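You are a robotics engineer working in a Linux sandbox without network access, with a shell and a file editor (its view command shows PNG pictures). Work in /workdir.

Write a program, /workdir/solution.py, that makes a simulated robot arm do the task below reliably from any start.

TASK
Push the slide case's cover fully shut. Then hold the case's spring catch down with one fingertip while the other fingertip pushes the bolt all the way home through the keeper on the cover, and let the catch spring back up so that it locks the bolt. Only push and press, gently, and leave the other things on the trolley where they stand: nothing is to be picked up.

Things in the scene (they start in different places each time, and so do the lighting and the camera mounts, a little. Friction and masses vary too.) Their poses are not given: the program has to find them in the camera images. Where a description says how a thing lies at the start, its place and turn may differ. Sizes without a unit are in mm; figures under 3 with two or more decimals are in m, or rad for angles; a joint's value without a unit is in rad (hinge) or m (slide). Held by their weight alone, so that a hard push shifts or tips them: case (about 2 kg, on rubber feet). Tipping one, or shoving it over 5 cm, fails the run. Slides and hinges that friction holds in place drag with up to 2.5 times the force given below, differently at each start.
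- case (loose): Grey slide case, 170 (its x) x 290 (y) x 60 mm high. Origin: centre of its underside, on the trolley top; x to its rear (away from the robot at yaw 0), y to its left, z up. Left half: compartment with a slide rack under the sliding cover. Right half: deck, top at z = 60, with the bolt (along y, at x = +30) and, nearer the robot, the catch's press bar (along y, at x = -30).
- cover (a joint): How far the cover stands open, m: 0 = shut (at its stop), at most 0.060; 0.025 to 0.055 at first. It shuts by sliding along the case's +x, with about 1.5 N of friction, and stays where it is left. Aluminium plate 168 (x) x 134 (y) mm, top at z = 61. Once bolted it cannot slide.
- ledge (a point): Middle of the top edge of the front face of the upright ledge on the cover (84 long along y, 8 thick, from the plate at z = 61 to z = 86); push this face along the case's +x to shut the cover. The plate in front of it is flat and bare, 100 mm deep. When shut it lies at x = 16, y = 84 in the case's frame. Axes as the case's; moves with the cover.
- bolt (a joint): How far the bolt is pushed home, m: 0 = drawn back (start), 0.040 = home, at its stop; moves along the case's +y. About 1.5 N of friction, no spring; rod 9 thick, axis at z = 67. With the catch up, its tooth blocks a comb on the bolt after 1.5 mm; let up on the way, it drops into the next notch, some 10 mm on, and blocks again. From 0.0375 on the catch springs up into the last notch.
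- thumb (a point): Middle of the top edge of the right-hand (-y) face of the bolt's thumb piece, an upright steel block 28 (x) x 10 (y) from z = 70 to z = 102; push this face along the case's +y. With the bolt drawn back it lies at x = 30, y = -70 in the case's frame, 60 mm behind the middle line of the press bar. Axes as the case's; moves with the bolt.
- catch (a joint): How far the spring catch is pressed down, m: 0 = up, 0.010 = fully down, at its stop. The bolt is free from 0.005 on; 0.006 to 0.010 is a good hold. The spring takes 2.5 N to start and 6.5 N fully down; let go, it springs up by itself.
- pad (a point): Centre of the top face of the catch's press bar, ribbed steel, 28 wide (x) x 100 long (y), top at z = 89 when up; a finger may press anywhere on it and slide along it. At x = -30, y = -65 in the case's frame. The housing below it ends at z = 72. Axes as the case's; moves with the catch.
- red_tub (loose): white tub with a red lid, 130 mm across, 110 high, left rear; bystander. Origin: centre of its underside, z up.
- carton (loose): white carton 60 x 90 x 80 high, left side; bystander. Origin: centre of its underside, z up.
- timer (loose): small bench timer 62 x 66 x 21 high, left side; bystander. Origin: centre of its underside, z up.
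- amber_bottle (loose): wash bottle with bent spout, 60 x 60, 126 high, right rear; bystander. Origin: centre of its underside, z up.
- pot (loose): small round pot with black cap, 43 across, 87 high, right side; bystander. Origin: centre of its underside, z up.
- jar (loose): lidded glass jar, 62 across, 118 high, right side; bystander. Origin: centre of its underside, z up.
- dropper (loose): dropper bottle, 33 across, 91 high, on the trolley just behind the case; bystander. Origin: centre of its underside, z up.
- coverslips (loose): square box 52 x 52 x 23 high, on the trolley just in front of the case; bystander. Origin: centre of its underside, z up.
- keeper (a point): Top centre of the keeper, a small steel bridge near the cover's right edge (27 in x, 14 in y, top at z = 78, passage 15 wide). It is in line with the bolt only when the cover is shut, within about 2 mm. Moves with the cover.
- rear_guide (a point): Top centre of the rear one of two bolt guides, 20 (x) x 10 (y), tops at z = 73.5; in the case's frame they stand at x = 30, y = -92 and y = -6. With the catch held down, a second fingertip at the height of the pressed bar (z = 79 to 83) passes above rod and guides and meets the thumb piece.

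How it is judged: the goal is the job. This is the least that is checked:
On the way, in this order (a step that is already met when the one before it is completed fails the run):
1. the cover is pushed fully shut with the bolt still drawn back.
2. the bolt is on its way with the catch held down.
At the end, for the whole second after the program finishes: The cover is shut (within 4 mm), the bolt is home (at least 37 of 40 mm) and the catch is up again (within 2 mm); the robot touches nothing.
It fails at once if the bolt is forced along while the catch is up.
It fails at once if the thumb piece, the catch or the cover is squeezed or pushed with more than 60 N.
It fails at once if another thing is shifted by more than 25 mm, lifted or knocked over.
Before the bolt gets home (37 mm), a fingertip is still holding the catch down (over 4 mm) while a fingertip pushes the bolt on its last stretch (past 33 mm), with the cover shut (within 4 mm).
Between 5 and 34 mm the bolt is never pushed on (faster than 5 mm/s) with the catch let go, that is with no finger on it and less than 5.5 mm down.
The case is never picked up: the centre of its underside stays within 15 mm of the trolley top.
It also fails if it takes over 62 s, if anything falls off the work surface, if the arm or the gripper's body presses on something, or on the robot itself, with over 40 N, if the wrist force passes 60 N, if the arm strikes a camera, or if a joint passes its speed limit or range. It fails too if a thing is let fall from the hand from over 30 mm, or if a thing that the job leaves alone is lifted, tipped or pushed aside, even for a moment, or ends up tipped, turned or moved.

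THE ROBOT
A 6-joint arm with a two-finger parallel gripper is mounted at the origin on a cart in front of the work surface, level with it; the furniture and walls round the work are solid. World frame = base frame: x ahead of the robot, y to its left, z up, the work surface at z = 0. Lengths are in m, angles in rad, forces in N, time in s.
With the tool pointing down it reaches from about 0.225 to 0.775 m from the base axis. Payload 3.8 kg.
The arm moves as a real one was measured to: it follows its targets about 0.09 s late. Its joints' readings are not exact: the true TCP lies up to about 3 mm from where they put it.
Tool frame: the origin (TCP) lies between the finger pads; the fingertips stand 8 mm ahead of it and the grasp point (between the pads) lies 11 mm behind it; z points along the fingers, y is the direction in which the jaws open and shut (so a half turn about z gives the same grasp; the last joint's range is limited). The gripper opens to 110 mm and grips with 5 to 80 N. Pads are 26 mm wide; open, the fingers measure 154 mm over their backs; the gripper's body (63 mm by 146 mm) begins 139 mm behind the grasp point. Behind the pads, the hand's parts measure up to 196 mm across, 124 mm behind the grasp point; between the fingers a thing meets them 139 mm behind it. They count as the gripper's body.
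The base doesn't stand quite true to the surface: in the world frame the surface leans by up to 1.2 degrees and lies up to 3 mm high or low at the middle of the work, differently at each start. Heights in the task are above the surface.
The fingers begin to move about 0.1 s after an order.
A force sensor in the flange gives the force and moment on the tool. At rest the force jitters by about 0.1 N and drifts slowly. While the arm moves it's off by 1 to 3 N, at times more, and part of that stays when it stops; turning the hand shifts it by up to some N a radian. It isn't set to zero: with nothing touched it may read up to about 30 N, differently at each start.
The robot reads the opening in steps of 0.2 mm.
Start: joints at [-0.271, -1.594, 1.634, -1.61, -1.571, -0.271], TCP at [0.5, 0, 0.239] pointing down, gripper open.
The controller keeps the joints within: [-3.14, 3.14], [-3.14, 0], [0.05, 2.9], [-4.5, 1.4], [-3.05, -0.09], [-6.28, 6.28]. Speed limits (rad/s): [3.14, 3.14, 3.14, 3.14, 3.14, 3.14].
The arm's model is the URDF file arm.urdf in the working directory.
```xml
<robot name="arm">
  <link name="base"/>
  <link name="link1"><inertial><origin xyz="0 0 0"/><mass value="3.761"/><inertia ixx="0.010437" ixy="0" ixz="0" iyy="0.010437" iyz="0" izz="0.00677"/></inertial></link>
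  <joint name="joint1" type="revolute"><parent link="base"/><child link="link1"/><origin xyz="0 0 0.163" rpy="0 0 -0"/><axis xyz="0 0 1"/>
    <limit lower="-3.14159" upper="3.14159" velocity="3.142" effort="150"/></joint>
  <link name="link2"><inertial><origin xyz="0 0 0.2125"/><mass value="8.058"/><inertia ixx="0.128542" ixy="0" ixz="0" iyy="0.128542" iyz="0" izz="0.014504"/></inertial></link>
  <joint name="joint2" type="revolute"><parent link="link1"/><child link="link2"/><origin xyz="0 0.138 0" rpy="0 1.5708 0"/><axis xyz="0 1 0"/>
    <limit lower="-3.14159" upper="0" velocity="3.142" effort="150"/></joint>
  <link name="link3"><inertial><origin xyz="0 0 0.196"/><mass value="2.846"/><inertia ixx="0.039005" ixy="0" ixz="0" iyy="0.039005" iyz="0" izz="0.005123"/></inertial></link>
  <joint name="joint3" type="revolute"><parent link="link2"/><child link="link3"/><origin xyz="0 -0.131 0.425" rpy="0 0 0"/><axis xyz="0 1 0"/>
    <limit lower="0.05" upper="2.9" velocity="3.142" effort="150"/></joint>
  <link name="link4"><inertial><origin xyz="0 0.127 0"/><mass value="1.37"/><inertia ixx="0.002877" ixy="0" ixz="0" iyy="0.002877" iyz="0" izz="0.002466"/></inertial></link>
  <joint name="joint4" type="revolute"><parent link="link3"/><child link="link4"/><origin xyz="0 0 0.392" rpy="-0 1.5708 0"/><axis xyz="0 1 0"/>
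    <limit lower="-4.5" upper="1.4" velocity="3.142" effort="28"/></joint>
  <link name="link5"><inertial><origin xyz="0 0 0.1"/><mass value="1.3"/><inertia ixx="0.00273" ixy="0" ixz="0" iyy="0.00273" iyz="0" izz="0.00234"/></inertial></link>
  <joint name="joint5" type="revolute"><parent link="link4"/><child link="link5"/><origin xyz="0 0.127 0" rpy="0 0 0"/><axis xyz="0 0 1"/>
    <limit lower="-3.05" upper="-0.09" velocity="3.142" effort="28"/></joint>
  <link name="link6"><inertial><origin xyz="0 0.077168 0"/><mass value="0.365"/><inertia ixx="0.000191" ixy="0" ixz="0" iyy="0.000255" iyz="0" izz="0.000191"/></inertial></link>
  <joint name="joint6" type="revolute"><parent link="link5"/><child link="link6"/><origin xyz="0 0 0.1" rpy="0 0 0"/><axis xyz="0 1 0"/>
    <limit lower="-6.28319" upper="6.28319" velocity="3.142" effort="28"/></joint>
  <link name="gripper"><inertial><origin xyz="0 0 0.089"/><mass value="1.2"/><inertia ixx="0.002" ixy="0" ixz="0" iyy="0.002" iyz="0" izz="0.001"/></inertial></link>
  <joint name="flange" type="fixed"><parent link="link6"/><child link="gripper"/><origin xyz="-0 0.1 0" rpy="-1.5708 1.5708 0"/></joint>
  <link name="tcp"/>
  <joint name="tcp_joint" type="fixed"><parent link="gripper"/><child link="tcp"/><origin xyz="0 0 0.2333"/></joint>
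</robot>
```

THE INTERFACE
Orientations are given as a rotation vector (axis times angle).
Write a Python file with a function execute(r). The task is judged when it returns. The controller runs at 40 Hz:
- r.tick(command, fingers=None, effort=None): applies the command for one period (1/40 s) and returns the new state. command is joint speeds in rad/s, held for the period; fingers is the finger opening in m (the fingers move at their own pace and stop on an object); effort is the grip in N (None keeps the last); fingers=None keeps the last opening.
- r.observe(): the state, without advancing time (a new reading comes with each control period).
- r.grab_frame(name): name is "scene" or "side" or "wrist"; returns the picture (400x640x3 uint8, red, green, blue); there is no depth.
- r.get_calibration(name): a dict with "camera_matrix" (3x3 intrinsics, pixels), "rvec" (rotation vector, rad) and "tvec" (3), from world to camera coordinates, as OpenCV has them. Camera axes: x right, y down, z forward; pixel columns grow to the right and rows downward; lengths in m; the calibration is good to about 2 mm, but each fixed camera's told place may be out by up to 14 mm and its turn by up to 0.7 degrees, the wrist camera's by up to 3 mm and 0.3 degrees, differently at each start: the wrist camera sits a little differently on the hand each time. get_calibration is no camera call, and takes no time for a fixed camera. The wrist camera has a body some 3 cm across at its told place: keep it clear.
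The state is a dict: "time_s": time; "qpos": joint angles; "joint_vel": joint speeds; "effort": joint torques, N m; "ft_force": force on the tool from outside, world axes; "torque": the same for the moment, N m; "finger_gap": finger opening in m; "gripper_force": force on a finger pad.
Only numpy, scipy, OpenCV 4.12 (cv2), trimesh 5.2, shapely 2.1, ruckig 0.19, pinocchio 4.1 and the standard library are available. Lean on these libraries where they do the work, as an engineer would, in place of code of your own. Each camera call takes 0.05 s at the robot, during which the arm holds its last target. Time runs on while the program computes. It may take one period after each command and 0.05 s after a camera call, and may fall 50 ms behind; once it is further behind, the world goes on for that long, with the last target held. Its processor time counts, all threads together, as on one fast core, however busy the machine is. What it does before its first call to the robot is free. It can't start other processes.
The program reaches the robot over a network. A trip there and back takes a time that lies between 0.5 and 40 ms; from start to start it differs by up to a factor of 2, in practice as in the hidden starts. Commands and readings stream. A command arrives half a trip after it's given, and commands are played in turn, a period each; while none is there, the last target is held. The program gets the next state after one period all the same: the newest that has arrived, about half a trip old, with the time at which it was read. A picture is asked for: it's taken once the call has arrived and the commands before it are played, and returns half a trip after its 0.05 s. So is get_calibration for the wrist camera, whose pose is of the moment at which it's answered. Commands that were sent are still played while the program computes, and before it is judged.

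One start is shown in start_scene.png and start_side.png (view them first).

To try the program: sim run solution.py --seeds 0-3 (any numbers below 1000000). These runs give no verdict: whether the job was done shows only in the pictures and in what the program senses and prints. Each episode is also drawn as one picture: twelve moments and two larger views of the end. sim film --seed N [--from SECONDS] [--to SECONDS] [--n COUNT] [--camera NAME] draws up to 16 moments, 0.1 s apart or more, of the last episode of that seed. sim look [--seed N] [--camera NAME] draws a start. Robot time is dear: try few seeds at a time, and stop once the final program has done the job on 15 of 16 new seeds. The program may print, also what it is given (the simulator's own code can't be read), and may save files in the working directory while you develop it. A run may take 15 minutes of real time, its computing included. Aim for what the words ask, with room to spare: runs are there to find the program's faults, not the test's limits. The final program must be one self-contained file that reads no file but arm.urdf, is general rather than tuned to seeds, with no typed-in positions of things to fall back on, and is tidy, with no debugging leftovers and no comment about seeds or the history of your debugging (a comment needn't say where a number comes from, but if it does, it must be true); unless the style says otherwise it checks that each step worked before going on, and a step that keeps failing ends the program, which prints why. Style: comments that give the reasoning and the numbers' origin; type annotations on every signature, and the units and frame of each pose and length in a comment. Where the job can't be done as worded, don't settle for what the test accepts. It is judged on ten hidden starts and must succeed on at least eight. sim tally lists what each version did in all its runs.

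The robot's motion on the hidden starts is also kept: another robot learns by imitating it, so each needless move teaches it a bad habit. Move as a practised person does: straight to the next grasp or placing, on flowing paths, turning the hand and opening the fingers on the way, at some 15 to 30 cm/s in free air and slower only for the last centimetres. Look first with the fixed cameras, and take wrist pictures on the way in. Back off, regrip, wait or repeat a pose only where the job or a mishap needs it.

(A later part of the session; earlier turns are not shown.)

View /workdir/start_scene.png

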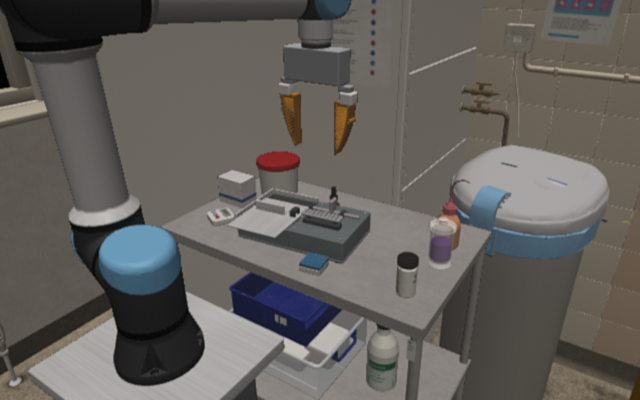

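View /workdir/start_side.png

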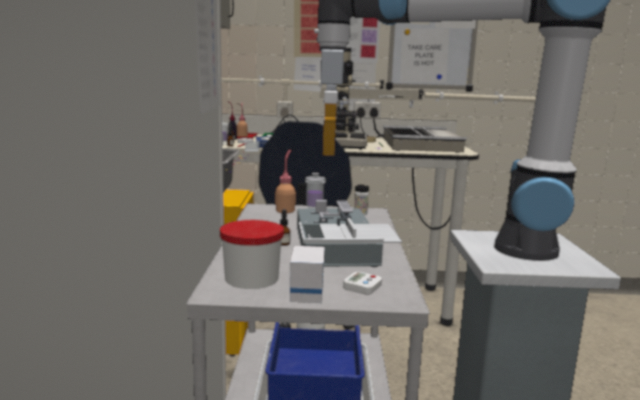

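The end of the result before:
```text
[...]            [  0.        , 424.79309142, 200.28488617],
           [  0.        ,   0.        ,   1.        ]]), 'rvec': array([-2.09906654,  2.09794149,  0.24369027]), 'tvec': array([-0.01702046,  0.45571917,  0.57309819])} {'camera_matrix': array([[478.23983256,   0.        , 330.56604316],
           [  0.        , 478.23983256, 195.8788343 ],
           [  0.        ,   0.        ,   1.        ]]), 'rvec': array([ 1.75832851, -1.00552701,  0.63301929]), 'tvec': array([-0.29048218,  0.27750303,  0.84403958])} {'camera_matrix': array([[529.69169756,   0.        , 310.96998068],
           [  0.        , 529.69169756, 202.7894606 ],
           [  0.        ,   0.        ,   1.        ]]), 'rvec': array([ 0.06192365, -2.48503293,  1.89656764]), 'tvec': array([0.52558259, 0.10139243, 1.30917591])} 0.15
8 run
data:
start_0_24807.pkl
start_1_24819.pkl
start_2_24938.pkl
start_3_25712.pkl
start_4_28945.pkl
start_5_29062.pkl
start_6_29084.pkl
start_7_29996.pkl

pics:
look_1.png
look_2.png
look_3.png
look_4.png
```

```bash
cd /workdir; cd data; mv start_2_* s0.pkl; mv start_1_* s1.pkl; mv start_0_* s2.pkl; mv start_3_* s3.pkl; mv start_6_* s4.pkl; mv start_4_* s5.pkl; mv start_5_* s6.pkl; mv start_7_* s7.pkl; cd ..
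python - <<'E'
import pickle,cv2,numpy as np
D=[pickle.load(open(f'data/s{i}.pkl','rb')) for i in range(8)]
im=np.vstack([np.hstack([D[2*i+j]['wrist'] for j in range(2)]) for i in range(4)])
cv2.imwrite('pics/a.png',im[...,::-1])
cv2.imwrite('pics/b.png',cv2.resize(D[0]['wrist'][70:330,170:540,::-1],None,fx=4,fy=4,interpolation=cv2.INTER_CUBIC))
c=D[0]['wrist_cal'];R=cv2.Rodrigues(np.array(c['rvec']))[0];print(R,-R.T@c['tvec'])
E
```

View /workdir/pics/a.png

View /workdir/pics/b.png

```text
[[ 5.74972080e-04 -9.99999779e-01  3.32787336e-04]
 [-9.73297908e-01 -4.83229531e-04  2.29545090e-01]
 [-2.29544878e-01 -4.55883236e-04 -9.73297971e-01]] [ 0.5751152  -0.01653608  0.45320026]
```

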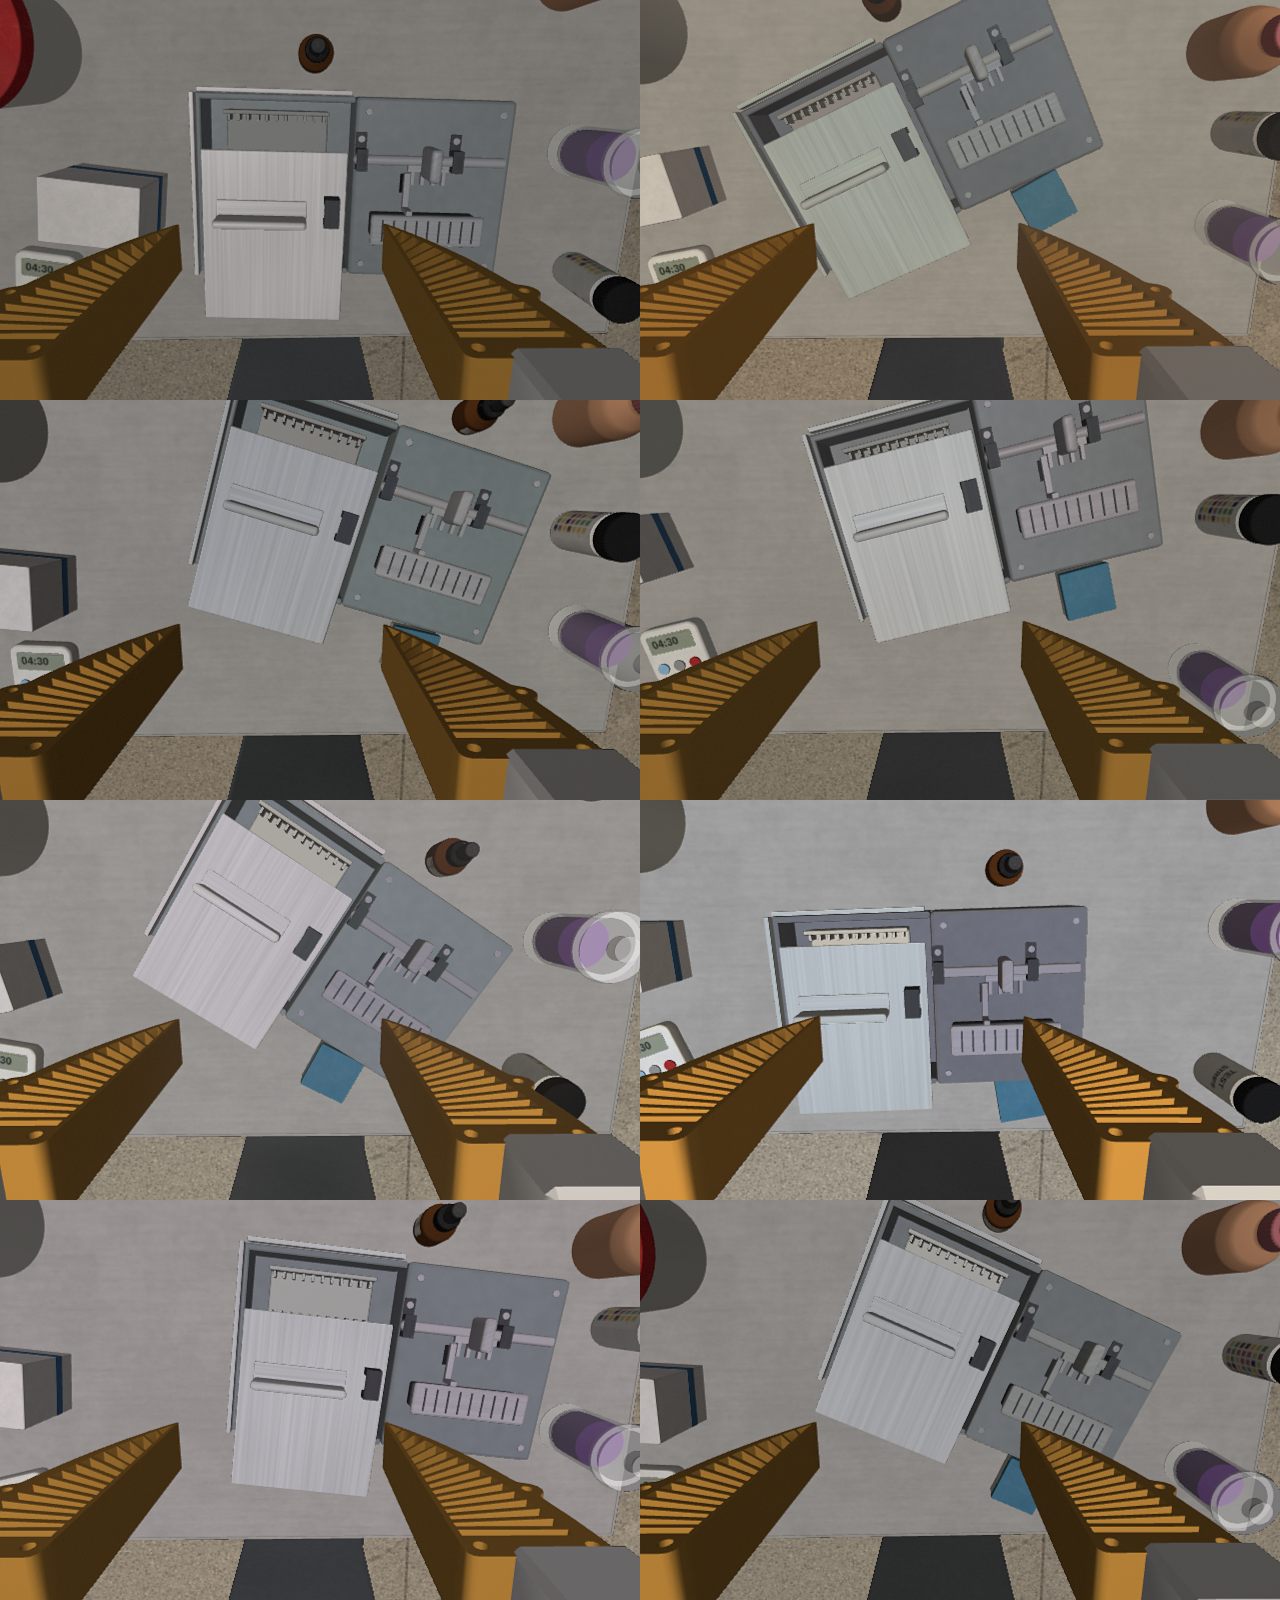

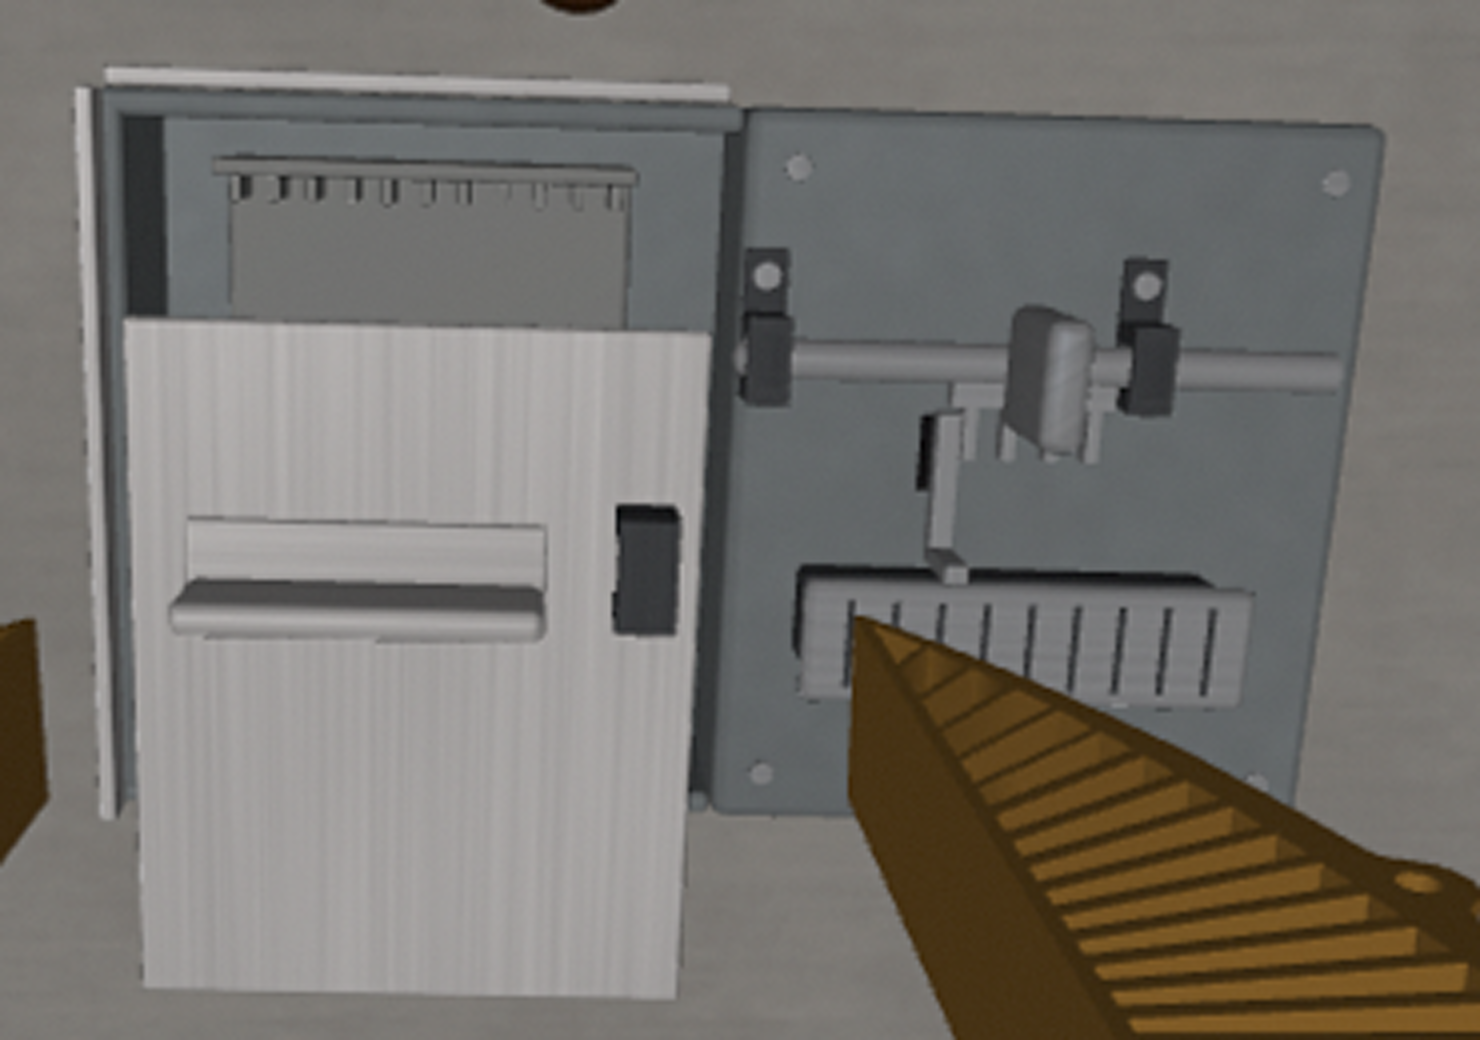

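```bash
cd /workdir; cat > m1.py <<'E'
import pickle,cv2,numpy as np
from scipy.optimize import least_squares
d=pickle.load(open('data/s0.pkl','rb'));c=d['wrist_cal'];K=np.array(c['camera_matrix']);R=cv2.Rodrigues(np.array(c['rvec']))[0];t=np.array(c['tvec'])
def uv(a,b): return [(a+.5)/4-.5+170,(b+.5)/4-.5+70]
P=np.array([[30,-92,73.5],[30,-6,73.5],[-30,-65,89],[85,-145,60],[-85,-145,60]])/1e3
U=np.array([uv(1153,371),uv(770,361),uv(1030,647),uv(1387,126),uv(1293,818)])
def proj(p,P):
    W=P@cv2.Rodrigues(np.array([0,0,p[3]]))[0].T+p[:3];C=W@R.T+t;return (C@K.T)[:,:2]/C[:,2:]
s=least_squares(lambda p:(proj(p,P)-U).ravel(),[.5,0,0,0]);print(s.x,s.fun)
def back(u,z):
    o=-R.T@t;v=R.T@np.linalg.inv(K)@[*u,1];w=o+v*(z/1e3+s.x[2]-o[2])/v[2]
    return (cv2.Rodrigues(np.array([0,0,s.x[3]]))[0].T@(w-s.x[:3])*1e3).round(1)
for n,(a,b,z) in dict(s1=(798,167,61),s2=(1336,182,61),s3=(762,773,61),c1=(125,318,61),c2=(710,334,61),c3=(677,998,61),c4=(145,987,61),k1=(620,520,78),k2=(678,521,78),k3=(675,635,78),k4=(617,633,78),st1=(107,68,64),st2=(729,87,64),st3=(729,100,64),r1=(77,88,64),r2=(90,88,64),r3=(102,818,64),d1=(745,108,60),d2=(712,812,60),rib1=(851,600,89),rib9=(1213,609,89),rib9b=(1205,695,89),f1=(746,248,63),f2=(789,249,63),f3=(1125,259,63),f4=(1168,260,63),th1=(1058,322,102),th2=(1092,322,102),th3=(1080,450,102),l1=(170,615,86),l2=(545,625,86),lf=(188,518,63),lf2=(546,526,63),rodend=(1340,372,67)).items(): print(n,back(uv(a,b),z))
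E
python m1.py
```

```text
[ 0.49207839 -0.059484   -0.00405961 -0.01997097] [-0.6941997  -0.16160051  0.53592477  0.40909825 -0.54340371 -1.50331086
 -0.09061455  0.16933565  0.87534166  1.20458094]
s1 [ 73.3 -11.3  61. ]
s2 [  72.5 -134.6   61. ]
s3 [-74.1 -10.2  61. ]
c1 [ 35.7 143.6  61. ]
c2 [34.7  7.2 61. ]
c3 [-135.9    8.6   61. ]
c4 [-135.6  144.9   61. ]
k1 [-6.3 27.7 78. ]
k2 [-6.3 14.4 78. ]
k3 [-33.6  14.   78. ]
k4 [-33.4  27.6  78. ]
st1 [ 91.8 144.8  64. ]
st2 [90.6  5.5 64. ]
st3 [87.8  5.4 64. ]
r1 [ 87.4 151.7  64. ]
r2 [ 87.4 148.8  64. ]
r3 [-88.1 153.2  64. ]
d1 [86.1  1.3 60. ]
d2 [-85.1   1.6  60. ]
rib1 [-21.2 -24.4  89. ]
rib9 [ -21.6 -106.1   89. ]
rib9b [ -42.  -106.5   89. ]
f1 [54.9 -0.1 63. ]
f2 [54.9 -9.9 63. ]
f3 [ 54.2 -87.3  63. ]
f4 [ 54.2 -97.2  63. ]
th1 [ 43.6 -61.6 102. ]
th2 [ 43.8 -68.7 102. ]
th3 [ 16.6 -68.6 102. ]
l1 [-28.7 129.7  86. ]
l2 [-29.4  44.4  86. ]
lf [-11.5 129.9  63. ]
lf2 [-11.7  44.6  63. ]
rodend [  29.6 -138.2   67. ]
```

```bash
cd /workdir; cat > vis.py <<'E'
import numpy as np, cv2
from dataclasses import dataclass
from scipy.spatial.transform import Rotation
from scipy.ndimage import maximum_filter
MM=1e-3
FIXED,COVER,BOLT,CATCH=range(4)
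AXES=np.array([[0,0,0],[-1,0,0],[0,1,0],[0,0,-1.]])
DARK,ANY,LIGHT,GROOVE=-1,0,1,2
def build():
    rows=[];names=[]
    def line(name,part,a,b,z,inward,kind,step=4,low=None):
        a,b=np.array(a,float),np.array(b,float);n=max(2,round(np.linalg.norm(b-a)/step))
        for s in (np.arange(n)+.5)/n:
            rows.append([*(a+s*(b-a)),z,z if low is None else low,*inward,kind,part]);names.append(name)
    def box(name,part,x0,x1,y0,y1,z,kind,sides='fblr',step=4,low=None,trim=1.5):
        t=trim
        if 'f' in sides: line(name+'f',part,(x0,y0+t),(x0,y1-t),z,(1,0),kind,step,low)
        if 'b' in sides: line(name+'b',part,(x1,y0+t),(x1,y1-t),z,(-1,0),kind,step,low)
        if 'r' in sides: line(name+'r',part,(x0+t,y0),(x1-t,y0),z,(0,1),kind,step,low)
        if 'l' in sides: line(name+'l',part,(x0+t,y1),(x1-t,y1),z,(0,-1),kind,step,low)
    def disc(name,x,y,z,r):
        for a in np.arange(8)*np.pi/4:
            c,s=np.cos(a),np.sin(a);rows.append([x+r*c,y+r*s,z,z,-c,-s,LIGHT,FIXED]);names.append(name)
    box('deck',FIXED,-85,85,-145,0,59,ANY,'fbr',6,trim=6)
    for y in (-92,-6):
        box(f'g{y}',FIXED,20,40,y-5,y+5,73.5,DARK,'flr',2.5,low=60)
        box(f'foot{y}',FIXED,43,54,y-5,y+5,62,DARK,'blr',2.5)
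        disc(f'fs{y}',48,y,63,3)
    for x in(-73,73):
        for y in(-133,-12): disc(f's{x}{y}',x,y,61,3)
    for y in range(-105,-24,10): line(f'rib{y}',CATCH,(-39,y),(-21,y),89,(0,1),GROOVE)
    box('pad',CATCH,-44,-16,-115,-15,88.5,LIGHT,trim=3)
    box('cov',COVER,-84,84,8,142,61,LIGHT,step=6,trim=4)
    box('keep',COVER,16.5,43.5,13,27,78,DARK,step=2.5,low=61)
    line('stop',FIXED,(90,8),(90,140),64,(-1,0),LIGHT,6)
    line('stopi',FIXED,(86,8),(86,140),64,(1,0),LIGHT,6)
    line('rail',FIXED,(-82,150),(82,150),64,(0,-1),LIGHT,6)
    line('raili',FIXED,(-82,146),(82,146),64,(0,1),LIGHT,6)
    A=np.array(rows,float)
    return dict(top=A[:,:3]*MM,low=A[:,3]*MM,inward=np.c_[A[:,4:6],np.zeros(len(A))],kind=A[:,6].astype(int),part=A[:,7].astype(int),names=np.array(names))
M=build()
class View:
    def __init__(s,img,cal):
        s.img=img;s.K=np.array(cal['camera_matrix']);s.R=cv2.Rodrigues(np.array(cal['rvec'],float))[0];s.t=np.array(cal['tvec'],float).ravel();s.o=-s.R.T@s.t
        s.grey=np.log(cv2.cvtColor(img,cv2.COLOR_RGB2GRAY).astype(np.float32)+20)
        hsv=cv2.cvtColor(img,cv2.COLOR_RGB2HSV)
        s.hidden=cv2.dilate(cv2.inRange(hsv,(5,120,15),(30,255,255)),np.ones((7,7),np.uint8))
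    def project(s,P):
        c=(P@s.R.T+s.t)@s.K.T;return c[...,:2]/c[...,2:]
def sample(im,uv,border=0):
    uv=uv.astype(np.float32)
    return cv2.remap(im,uv[...,0],uv[...,1],cv2.INTER_LINEAR,borderMode=cv2.BORDER_CONSTANT,borderValue=border)
def rot(p): return cv2.Rodrigues(np.array([p[4],p[5],0.]))[0]@cv2.Rodrigues(np.array([0,0,p[3]]))[0]
def points(p,v,M=M):
    R=rot(p);P=M['top']+AXES[M['part']]*np.r_[0,p[6:9]][M['part'],None]
    eye=R.T@(v.o-p[:3]);facing=np.sum((eye-P)*M['inward'],1)<0
    P[:,2]-=facing*(M['top'][:,2]-M['low'])
    return P@R.T+p[:3],M['inward']@R.T
def edges(p,v,reach,M=M):
    P,N=points(p,v,M);uv=v.project(P)
    T=v.project(P+MM*np.cross(N,[0,0,1.]))-uv;T/=np.linalg.norm(T,axis=1,keepdims=True)
    n=np.c_[-T[:,1],T[:,0]];n*=np.sign(np.sum(n*(v.project(P+MM*N)-uv),1))[:,None]
    s=np.arange(-reach-2,reach+2.01,.5)
    g=uv[:,None]+s[None,:,None]*n[:,None]
    prof=sum(sample(v.grey,g+k*T[:,None]) for k in(-1,0,1))/3
    ok=sample(v.hidden,g,255).max(1)==0
    step=prof[:,5:-1]-prof[:,1:-5];gro=(prof[:,6:]+prof[:,:-6])/2-prof[:,3:-3]
    k=M['kind'][:,None];resp=np.where(k==GROOVE,gro,np.where(k==ANY,abs(step),k*step));s=s[3:-3]
    peak=(resp[:,1:-1]>=resp[:,:-2])&(resp[:,1:-1]>resp[:,2:])
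    i=1+np.argmax(peak*resp[:,1:-1]*np.exp(-.5*(s[1:-1]/(.7*reach))**2),1);r=np.arange(len(i))
    a,b,c=resp[r,i-1],resp[r,i],resp[r,i+1]
    off=s[i]+.25*(a-c)/np.minimum(a-2*b+c,-1e-6)
    return uv,n,off,ok&(b>.03)&peak[r,i-1],ok
SIG=np.array([.05,.05,.004,.2,.012,.012,.02,.02,.0002])
def fit(p,v,reaches=(7,5,3,2.5,2.5),sig=SIG,M=M,prior=None):
    p=p.copy();p0=p.copy() if prior is None else prior
    for reach in reaches:
        uv,n,off,good,ok=edges(p,v,reach,M)
        J=np.stack([np.sum((v.project(points(p+1e-6*e,v,M)[0])-uv)*n,1)/1e-6 for e in np.eye(9)],1)[good];o=off[good];d=np.zeros(9)
        for c in (reach/2,reach/4,reach/5):
            w=1/(1+((o-J@d)/c)**2)**2
            d=np.linalg.solve(J.T@(J*w[:,None])+np.diag(sig**-2.),J.T@(w*o)+(p0-p)/sig**2)
        p+=d
    return p,(np.abs(o-J@d)<1).sum()/max(ok.sum(),1),ok.sum()
CELL=.003;YAWS=np.radians(np.arange(-60,61,2.5))
X0,Y0,NX,NY,PAD=.33,-.21,120,140,62
def votes(v):
    use=(M['kind']!=GROOVE)&((M['part']!=COVER)|((M['inward'][:,0]==0)&(abs(M['top'][:,0]+.02)<.06)&(M['top'][:,2]<.07)))
    use=np.flatnonzero(use)[::2]
    P=M['top'][use];N=M['inward'][use];kind=M['kind'][use]
    gx,gy=np.meshgrid(X0+CELL/2*np.arange(-2*PAD,2*(NX+PAD)),Y0+CELL/2*np.arange(-2*PAD,2*(NY+PAD)),indexing='ij')
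    maps={}
    for hi,z in enumerate((.063,.089)):
        uv=v.project(np.stack([gx,gy,np.full_like(gx,z)],-1))
        im=cv2.GaussianBlur(sample(v.grey,uv),(0,0),1.2);ok=cv2.erode((sample(v.hidden,uv,255)==0).astype(np.uint8),np.ones((7,7),np.uint8))[::2,::2]
        dx,dy=cv2.Sobel(im,-1,0,1)[::2,::2],cv2.Sobel(im,-1,1,0)[::2,::2];m=ok/(np.hypot(dx,dy)+.15);maps[hi]=(dx*m,dy*m)
    out=np.zeros((len(YAWS),NX,NY),np.float32)
    for k,yaw in enumerate(YAWS):
        R=cv2.Rodrigues(np.array([0,0,yaw]))[0];ij=np.round((P@R.T)[:,:2]/CELL).astype(int)+PAD;cache={}
        for (i,j),n,kd,hi in zip(ij,N,kind,P[:,2]>.08):
            if abs(n[0]*n[1])>.1: continue
            key=(int(hi),round(n[0]),round(n[1]),kd)
            if key not in cache:
                w=R@n;dx,dy=maps[int(hi)];a=dx*float(w[0])+dy*float(w[1]);b=np.abs(dy*float(w[0])-dx*float(w[1]))
                cache[key]=np.maximum((abs(a) if kd==ANY else a*float(kd))-b,0)
            out[k]+=cache[key][i:i+NX,j:j+NY]
    return out/len(P)
def best(V):
    k,i,j=np.unravel_index(V.argmax(),V.shape);return np.array([X0+i*CELL,Y0+j*CELL,0,YAWS[k],0,0,0,0,0])
def scan(p,v,part,values,reach=3,M=M):
    sc=[]
    for x in values:
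        q=p.copy();q[5+part]=x;uv,n,off,good,ok=edges(q,v,reach,M);sc.append(np.sum(good*(M['part']==part)*np.exp(-.5*(off/2)**2)))
    q[5+part]=values[int(np.argmax(sc))];return q
def draw(p,v,S=3,M=M):
    im=cv2.resize(v.img[...,::-1],None,fx=S,fy=S,interpolation=cv2.INTER_CUBIC);uv,n,off,good,ok=edges(p,v,2.5,M)
    for u,g,o in zip(uv,good,off): cv2.circle(im,tuple(np.round((u+.5)*S-.5).astype(int).tolist()),1,(0,255,0) if g and abs(o)<1 else (0,0,255),-1)
    return im
E
cat > t1.py <<'E'
from vis import *;import pickle,time
np.set_printoptions(precision=4,suppress=True,linewidth=160)
out=[];ps=[]
for i in range(8):
    d=pickle.load(open(f'data/s{i}.pkl','rb'));v=View(d['wrist'],d['wrist_cal']);t=time.time();V=votes(v);t1=time.time();p=best(V)
    S=votes(View(d['scene'],d['scene_cal']));
    k,a,b=np.unravel_index(V.argmax(),V.shape);W=V.copy();W[max(k-3,0):k+4,a-5:a+6,b-5:b+6]=0
    print(i,p[:4],V.max(),W.max(),'scene',best(S)[:4],S.max(),t1-t)
    t=time.time();p=scan(p,v,COVER,np.arange(0,.062,.003));p,q,n=fit(p,v);print('   ',p,q,n,time.time()-t);out.append(draw(p,v,2));ps.append(p)
pickle.dump(ps,open('data/ps.pkl','wb'))
cv2.imwrite('pics/a.png',np.vstack([np.hstack([o[:680,200:1160] for o in out[2*i:2*i+2]]) for i in range(2)]))
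E
python t1.py
```

View /workdir/pics/a.png

```text
0 [ 0.492  -0.057   0.     -0.0436] 0.42234558 0.2365189 scene [ 0.504  -0.06    0.     -0.1309] 0.29195315 0.2084822654724121
    [ 0.4932 -0.0577  0.0014 -0.0232  0.0071  0.0025  0.0498  0.     -0.    ] 0.8755868544600939 426 0.03130483627319336
1 [0.549  0.006  0.     0.4363] 0.4566535 0.21670674 scene [0.549  0.003  0.     0.4363] 0.3542893 0.17711567878723145
    [ 0.549   0.0063 -0.0007  0.4404 -0.0002  0.0049  0.0346  0.     -0.    ] 0.7813211845102506 439 0.03007674217224121
2 [ 0.558  -0.072   0.     -0.3054] 0.37453416 0.2515807 scene [ 0.546  -0.066   0.     -0.3491] 0.31054756 0.17775583267211914
    [ 0.5589 -0.0729 -0.0033 -0.2868  0.0069 -0.0004  0.0436  0.     -0.    ] 0.7873303167420814 442 0.03119802474975586
3 [ 0.579  -0.057   0.      0.2618] 0.39517692 0.2840817 scene [ 0.558  -0.057   0.      0.2618] 0.32802173 0.17646026611328125
    [ 0.5818 -0.0565 -0.0027  0.2451  0.0062 -0.0178  0.0262  0.     -0.    ] 0.7494252873563219 435 0.029982805252075195
4 [ 0.54   -0.039   0.     -0.5672] 0.3733754 0.23374663 scene [ 0.528  -0.033   0.     -0.6109] 0.29883578 0.17514824867248535
    [ 0.5378 -0.04   -0.0001 -0.5667 -0.006   0.0114  0.0439  0.      0.    ] 0.8295739348370927 399 0.03150534629821777
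5 [ 0.48   -0.003   0.      0.0436] 0.4172908 0.20339309 scene [ 0.465 -0.009  0.     0.   ] 0.31772667 0.19052600860595703
    [ 0.4804 -0.0019 -0.0027  0.0355  0.0126 -0.0036  0.0271  0.     -0.    ] 0.8113695090439277 387 0.031877994537353516
6 [ 0.525  -0.096   0.     -0.1309] 0.4659707 0.24160783 scene [ 0.546  -0.069   0.     -0.1309] 0.32637262 0.18159866333007812
    [ 0.5234 -0.0965  0.0025 -0.109   0.0053  0.0115  0.0554  0.     -0.    ] 0.8225108225108225 462 0.03496384620666504
7 [ 0.525  -0.066   0.     -0.4363] 0.37344316 0.22270896 scene [ 0.51  -0.075  0.    -0.48 ] 0.32247773 0.21216297149658203
    [ 0.5252 -0.0664 -0.0008 -0.4101  0.0138  0.0012  0.0351  0.     -0.    ] 0.8032407407407407 432 0.03207278251647949
```

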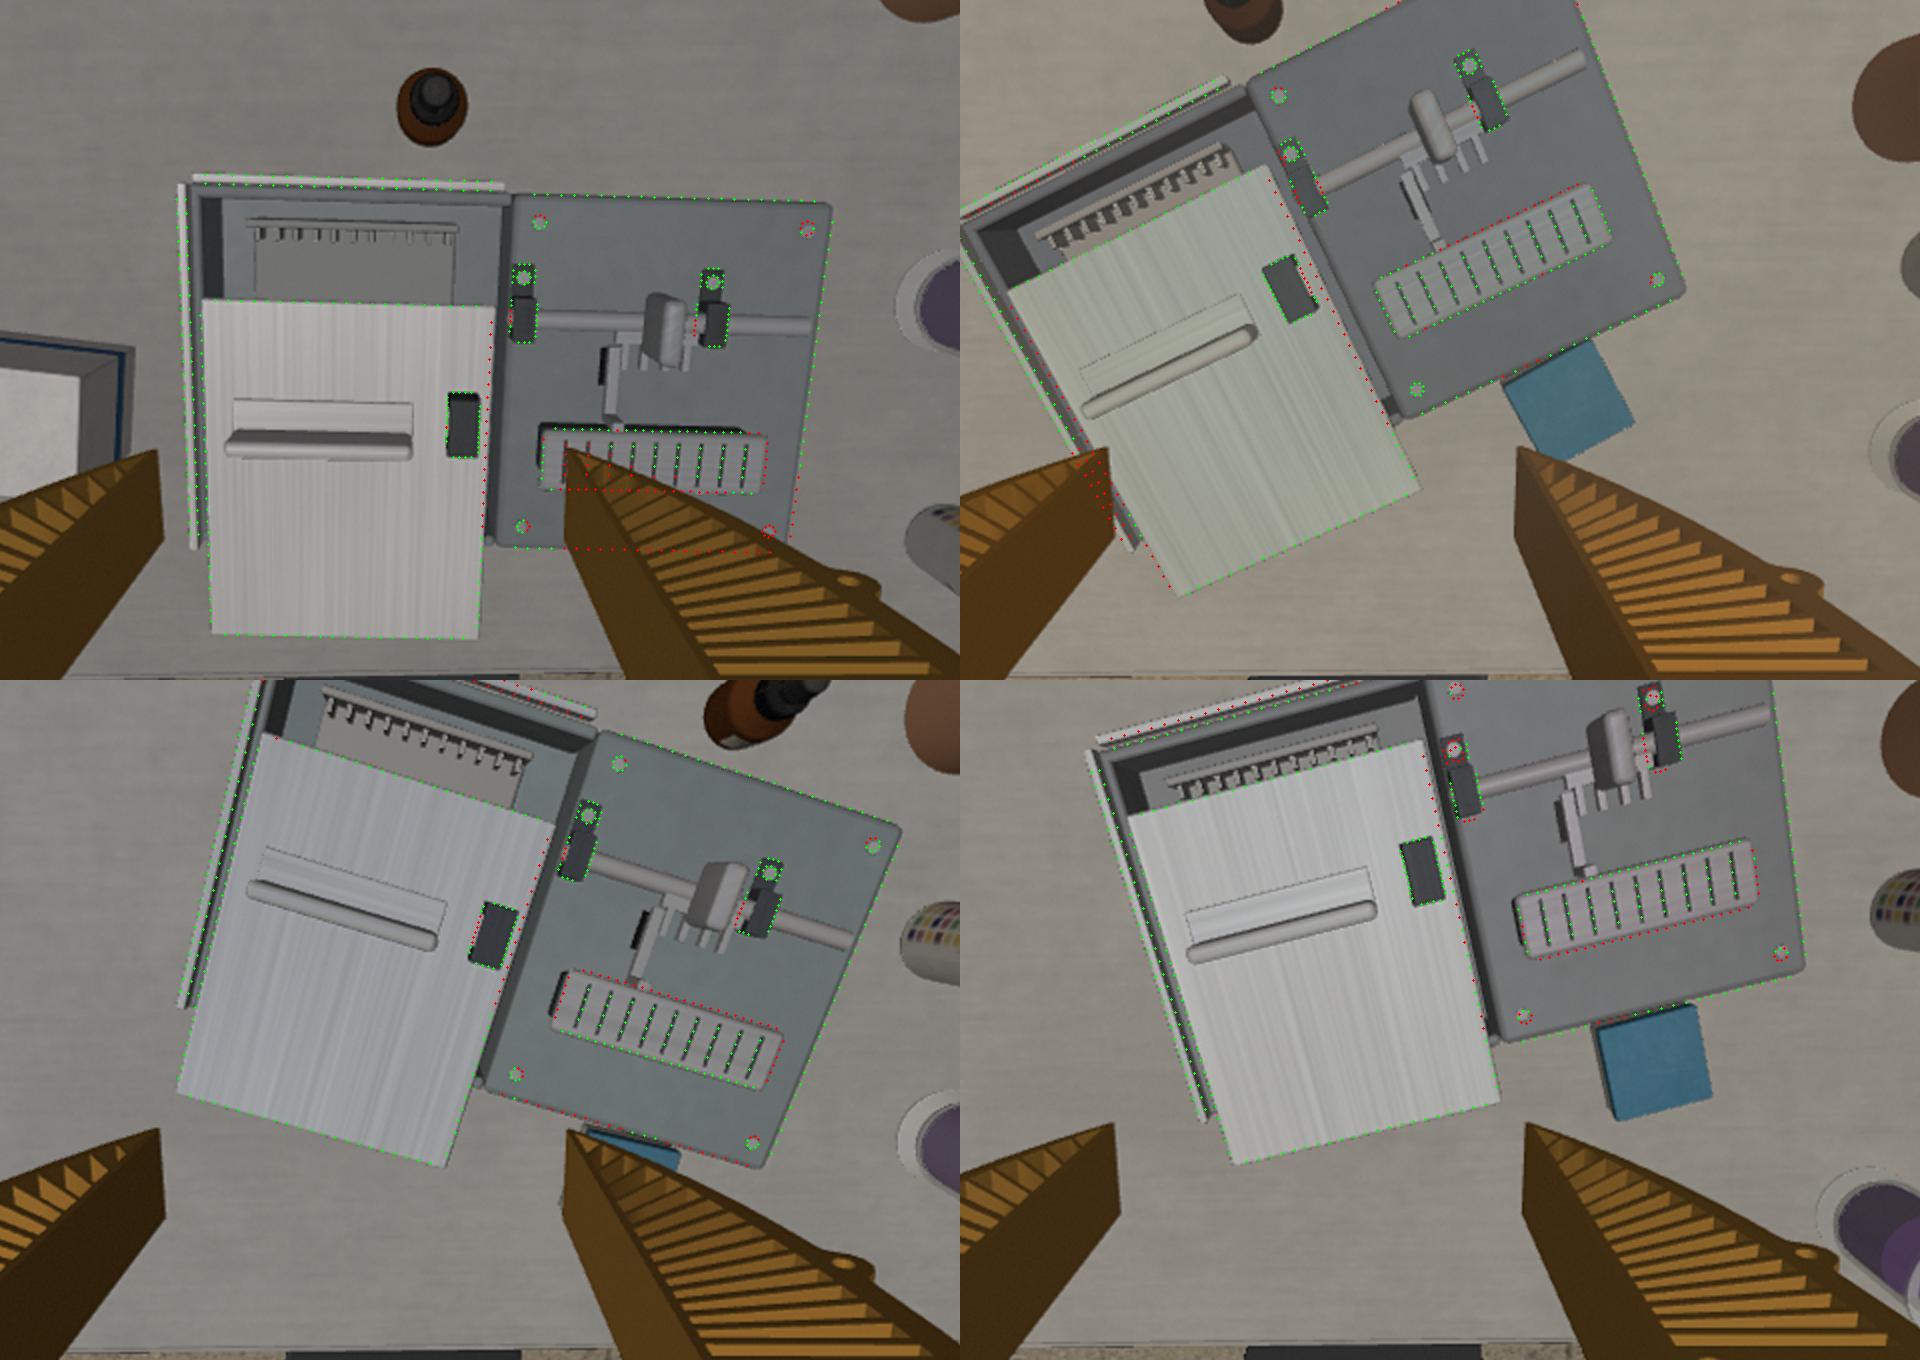

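```bash
cd /workdir; cat > probe2.py <<'E'
import numpy as np, pickle, pinocchio as pin
exec(open('vis.py').read())
model=pin.buildModelFromUrdf('arm.urdf');data=model.createData();F=model.getFrameId('tcp')
def fk(q):
    pin.framesForwardKinematics(model,data,q);return data.oMf[F].translation.copy(),data.oMf[F].rotation.copy()
def execute(r):
    st=r.observe();q=st['qpos'].copy();pos,R0=fk(q);print(R0.round(3));L=[];I=[];S=dict(pos=pos,yaw=0.,st=st,ph='')
    def step(p,yaw):
        nonlocal q
        R=cv2.Rodrigues(np.array([0,0,yaw]))[0]@R0;n=q.copy()
        for _ in range(2):
            a,b=fk(n);J=pin.computeFrameJacobian(model,data,n,F,pin.LOCAL_WORLD_ALIGNED);n=n+np.linalg.solve(J,np.r_[p-a,pin.log3(R@b.T)])
        s=r.tick((n-q)*40,fingers=.055,effort=40);q=n;S.update(pos=p,yaw=yaw,st=s);L.append((S['ph'],s,p,fk(s['qpos'])[0]));return s['ft_force']
    def move(p,yaw,T):
        a,y=S['pos'],S['yaw'];n=int(T*40)
        for k in range(1,n+1):
            u=k/n;u=u**3*(10-15*u+6*u*u);step(a+(p-a)*u,y+(yaw-y)*u)
    def hold(n):
        return [step(S['pos'],S['yaw']) for _ in range(n)][-1]
    def look():
        im=r.grab_frame('wrist');c=r.get_calibration('wrist');I.append((im,c,r.observe()));return View(im,c)
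    def guard(d,v,mx,th,f0):
        for k in range(int(mx/v*40)):
            f=step(S['pos']+d*v/40,S['yaw'])
            if -(f-f0)@d>th: break
    v=look();p=best(votes(v));p=scan(p,v,COVER,np.arange(0,.062,.003));p,a,b=fit(p,v);P=[p.copy()];print(p,a)
    W=lambda x,y,z:rot(p)@np.array([x,y,z])*MM+p[:3]
    o=p[6]/MM
    S['ph']='go';move(W(3-o-15,84,115),p[3],1.2);move(W(3-o-15,84,80),p[3],.5);f0=hold(8);look()
    S['ph']='push';move(W(-5,84,80),p[3],1.);S['ph']='creep';guard(rot(p)[:,0],.012,.016,9,f0);S['ph']='h1';hold(8)
    v=look();p[6]=0;p,a,b=fit(p,v);P.append(p.copy());print(p,a)
    S['ph']='go2';move(W(-10,84,135),p[3],.6);Y=p[3]+np.pi/2;move(W(0,-92,120),Y,1.4);hold(8)
    v=look();p,a,b=fit(p,v);P.append(p.copy());print(p,a)
    S['ph']='down';move(W(0,-92,103),Y,.4);f0=hold(8);S['ph']='press';guard(-rot(p)[:,2],.012,.022,9.5,f0);S['ph']='h2';hold(8)
    S['ph']='ease';move(S['pos']+[0,0,.003],Y,.3);hold(8);look()
    S['ph']='slide';guard(rot(p)[:,1],.02,.055,14,f0);S['ph']='h3';hold(8);look()
    S['ph']='up';move(S['pos']-.002*rot(p)[:,1],Y,.2);move(S['pos']+[0,0,.07],Y,1.);hold(8);look()
    pickle.dump((L,I,P),open(f'data/run_{P[0][0]*1e3:.0f}.pkl','wb'))
E
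sim run probe2.py --seeds 0-1; ls data
```

```text
seed 0: ran (15.57 s, 0.26 s of it while the program computed)
  peaks (forces smoothed over 0.04 s; joint_speed as a share of its limit): {'wrist_N': 14.41, 'joint_speed': 0.8}
  printed:
    [[-1. -0. -0.]
     [-0.  1.  0.]
     [ 0.  0. -1.]]
    [ 4.93215620e-01 -5.77075333e-02  1.44919326e-03 -2.32175128e-02
      6.97349962e-03  2.69833017e-03  4.98441488e-02  0.00000000e+00
     -3.57267753e-05] 0.8708920187793427
    [ 4.94482219e-01 -5.76124151e-02  3.47417159e-03 -2.60994065e-02
      1.07007661e-02 -6.79135429e-04 -2.66885507e-04  0.00000000e+00
      1.16016985e-04] 0.7225274725274725
    [ 4.97826716e-01 -5.83085446e-02  3.87719012e-03 -2.89067795e-02
      1.45986685e-02 -1.56016279e-02 -5.31953924e-04  0.00000000e+00
      8.30553462e-05] 0.6702898550724637
seed 1: ran (15.67 s, 0.23 s of it while the program computed)
  peaks (forces smoothed over 0.04 s; joint_speed as a share of its limit): {'wrist_N': 13.71, 'joint_speed': 0.76}
  printed:
    [[-1.  0. -0.]
     [ 0.  1.  0.]
     [ 0.  0. -1.]]
    [ 5.48952938e-01  6.25026652e-03 -7.72446573e-04  4.40316543e-01
     -1.12452889e-03  6.25765849e-03  3.45899079e-02  0.00000000e+00
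      1.45911589e-06] 0.7790432801822323
    [ 5.52361929e-01  6.02642398e-03  4.54002263e-04  4.34258850e-01
     -8.94081858e-03  8.02324278e-03 -1.79197132e-04  0.00000000e+00
      8.81938764e-05] 0.6629834254143646
    [ 5.53751498e-01  4.37646322e-03  7.22276917e-04  4.26722789e-01
      8.55522562e-03  9.49438550e-04 -4.37143618e-04  0.00000000e+00
      5.97723313e-05] 0.6559139784946236
seed 0 drawn, picture: /workdir/pics/film_10_0.png
seed 1 drawn, picture: /workdir/pics/film_10_1.png
2 run
ps.pkl
run_493.pkl
run_549.pkl
s0.pkl
s1.pkl
s2.pkl
s3.pkl
s4.pkl
s5.pkl
s6.pkl
s7.pkl
```

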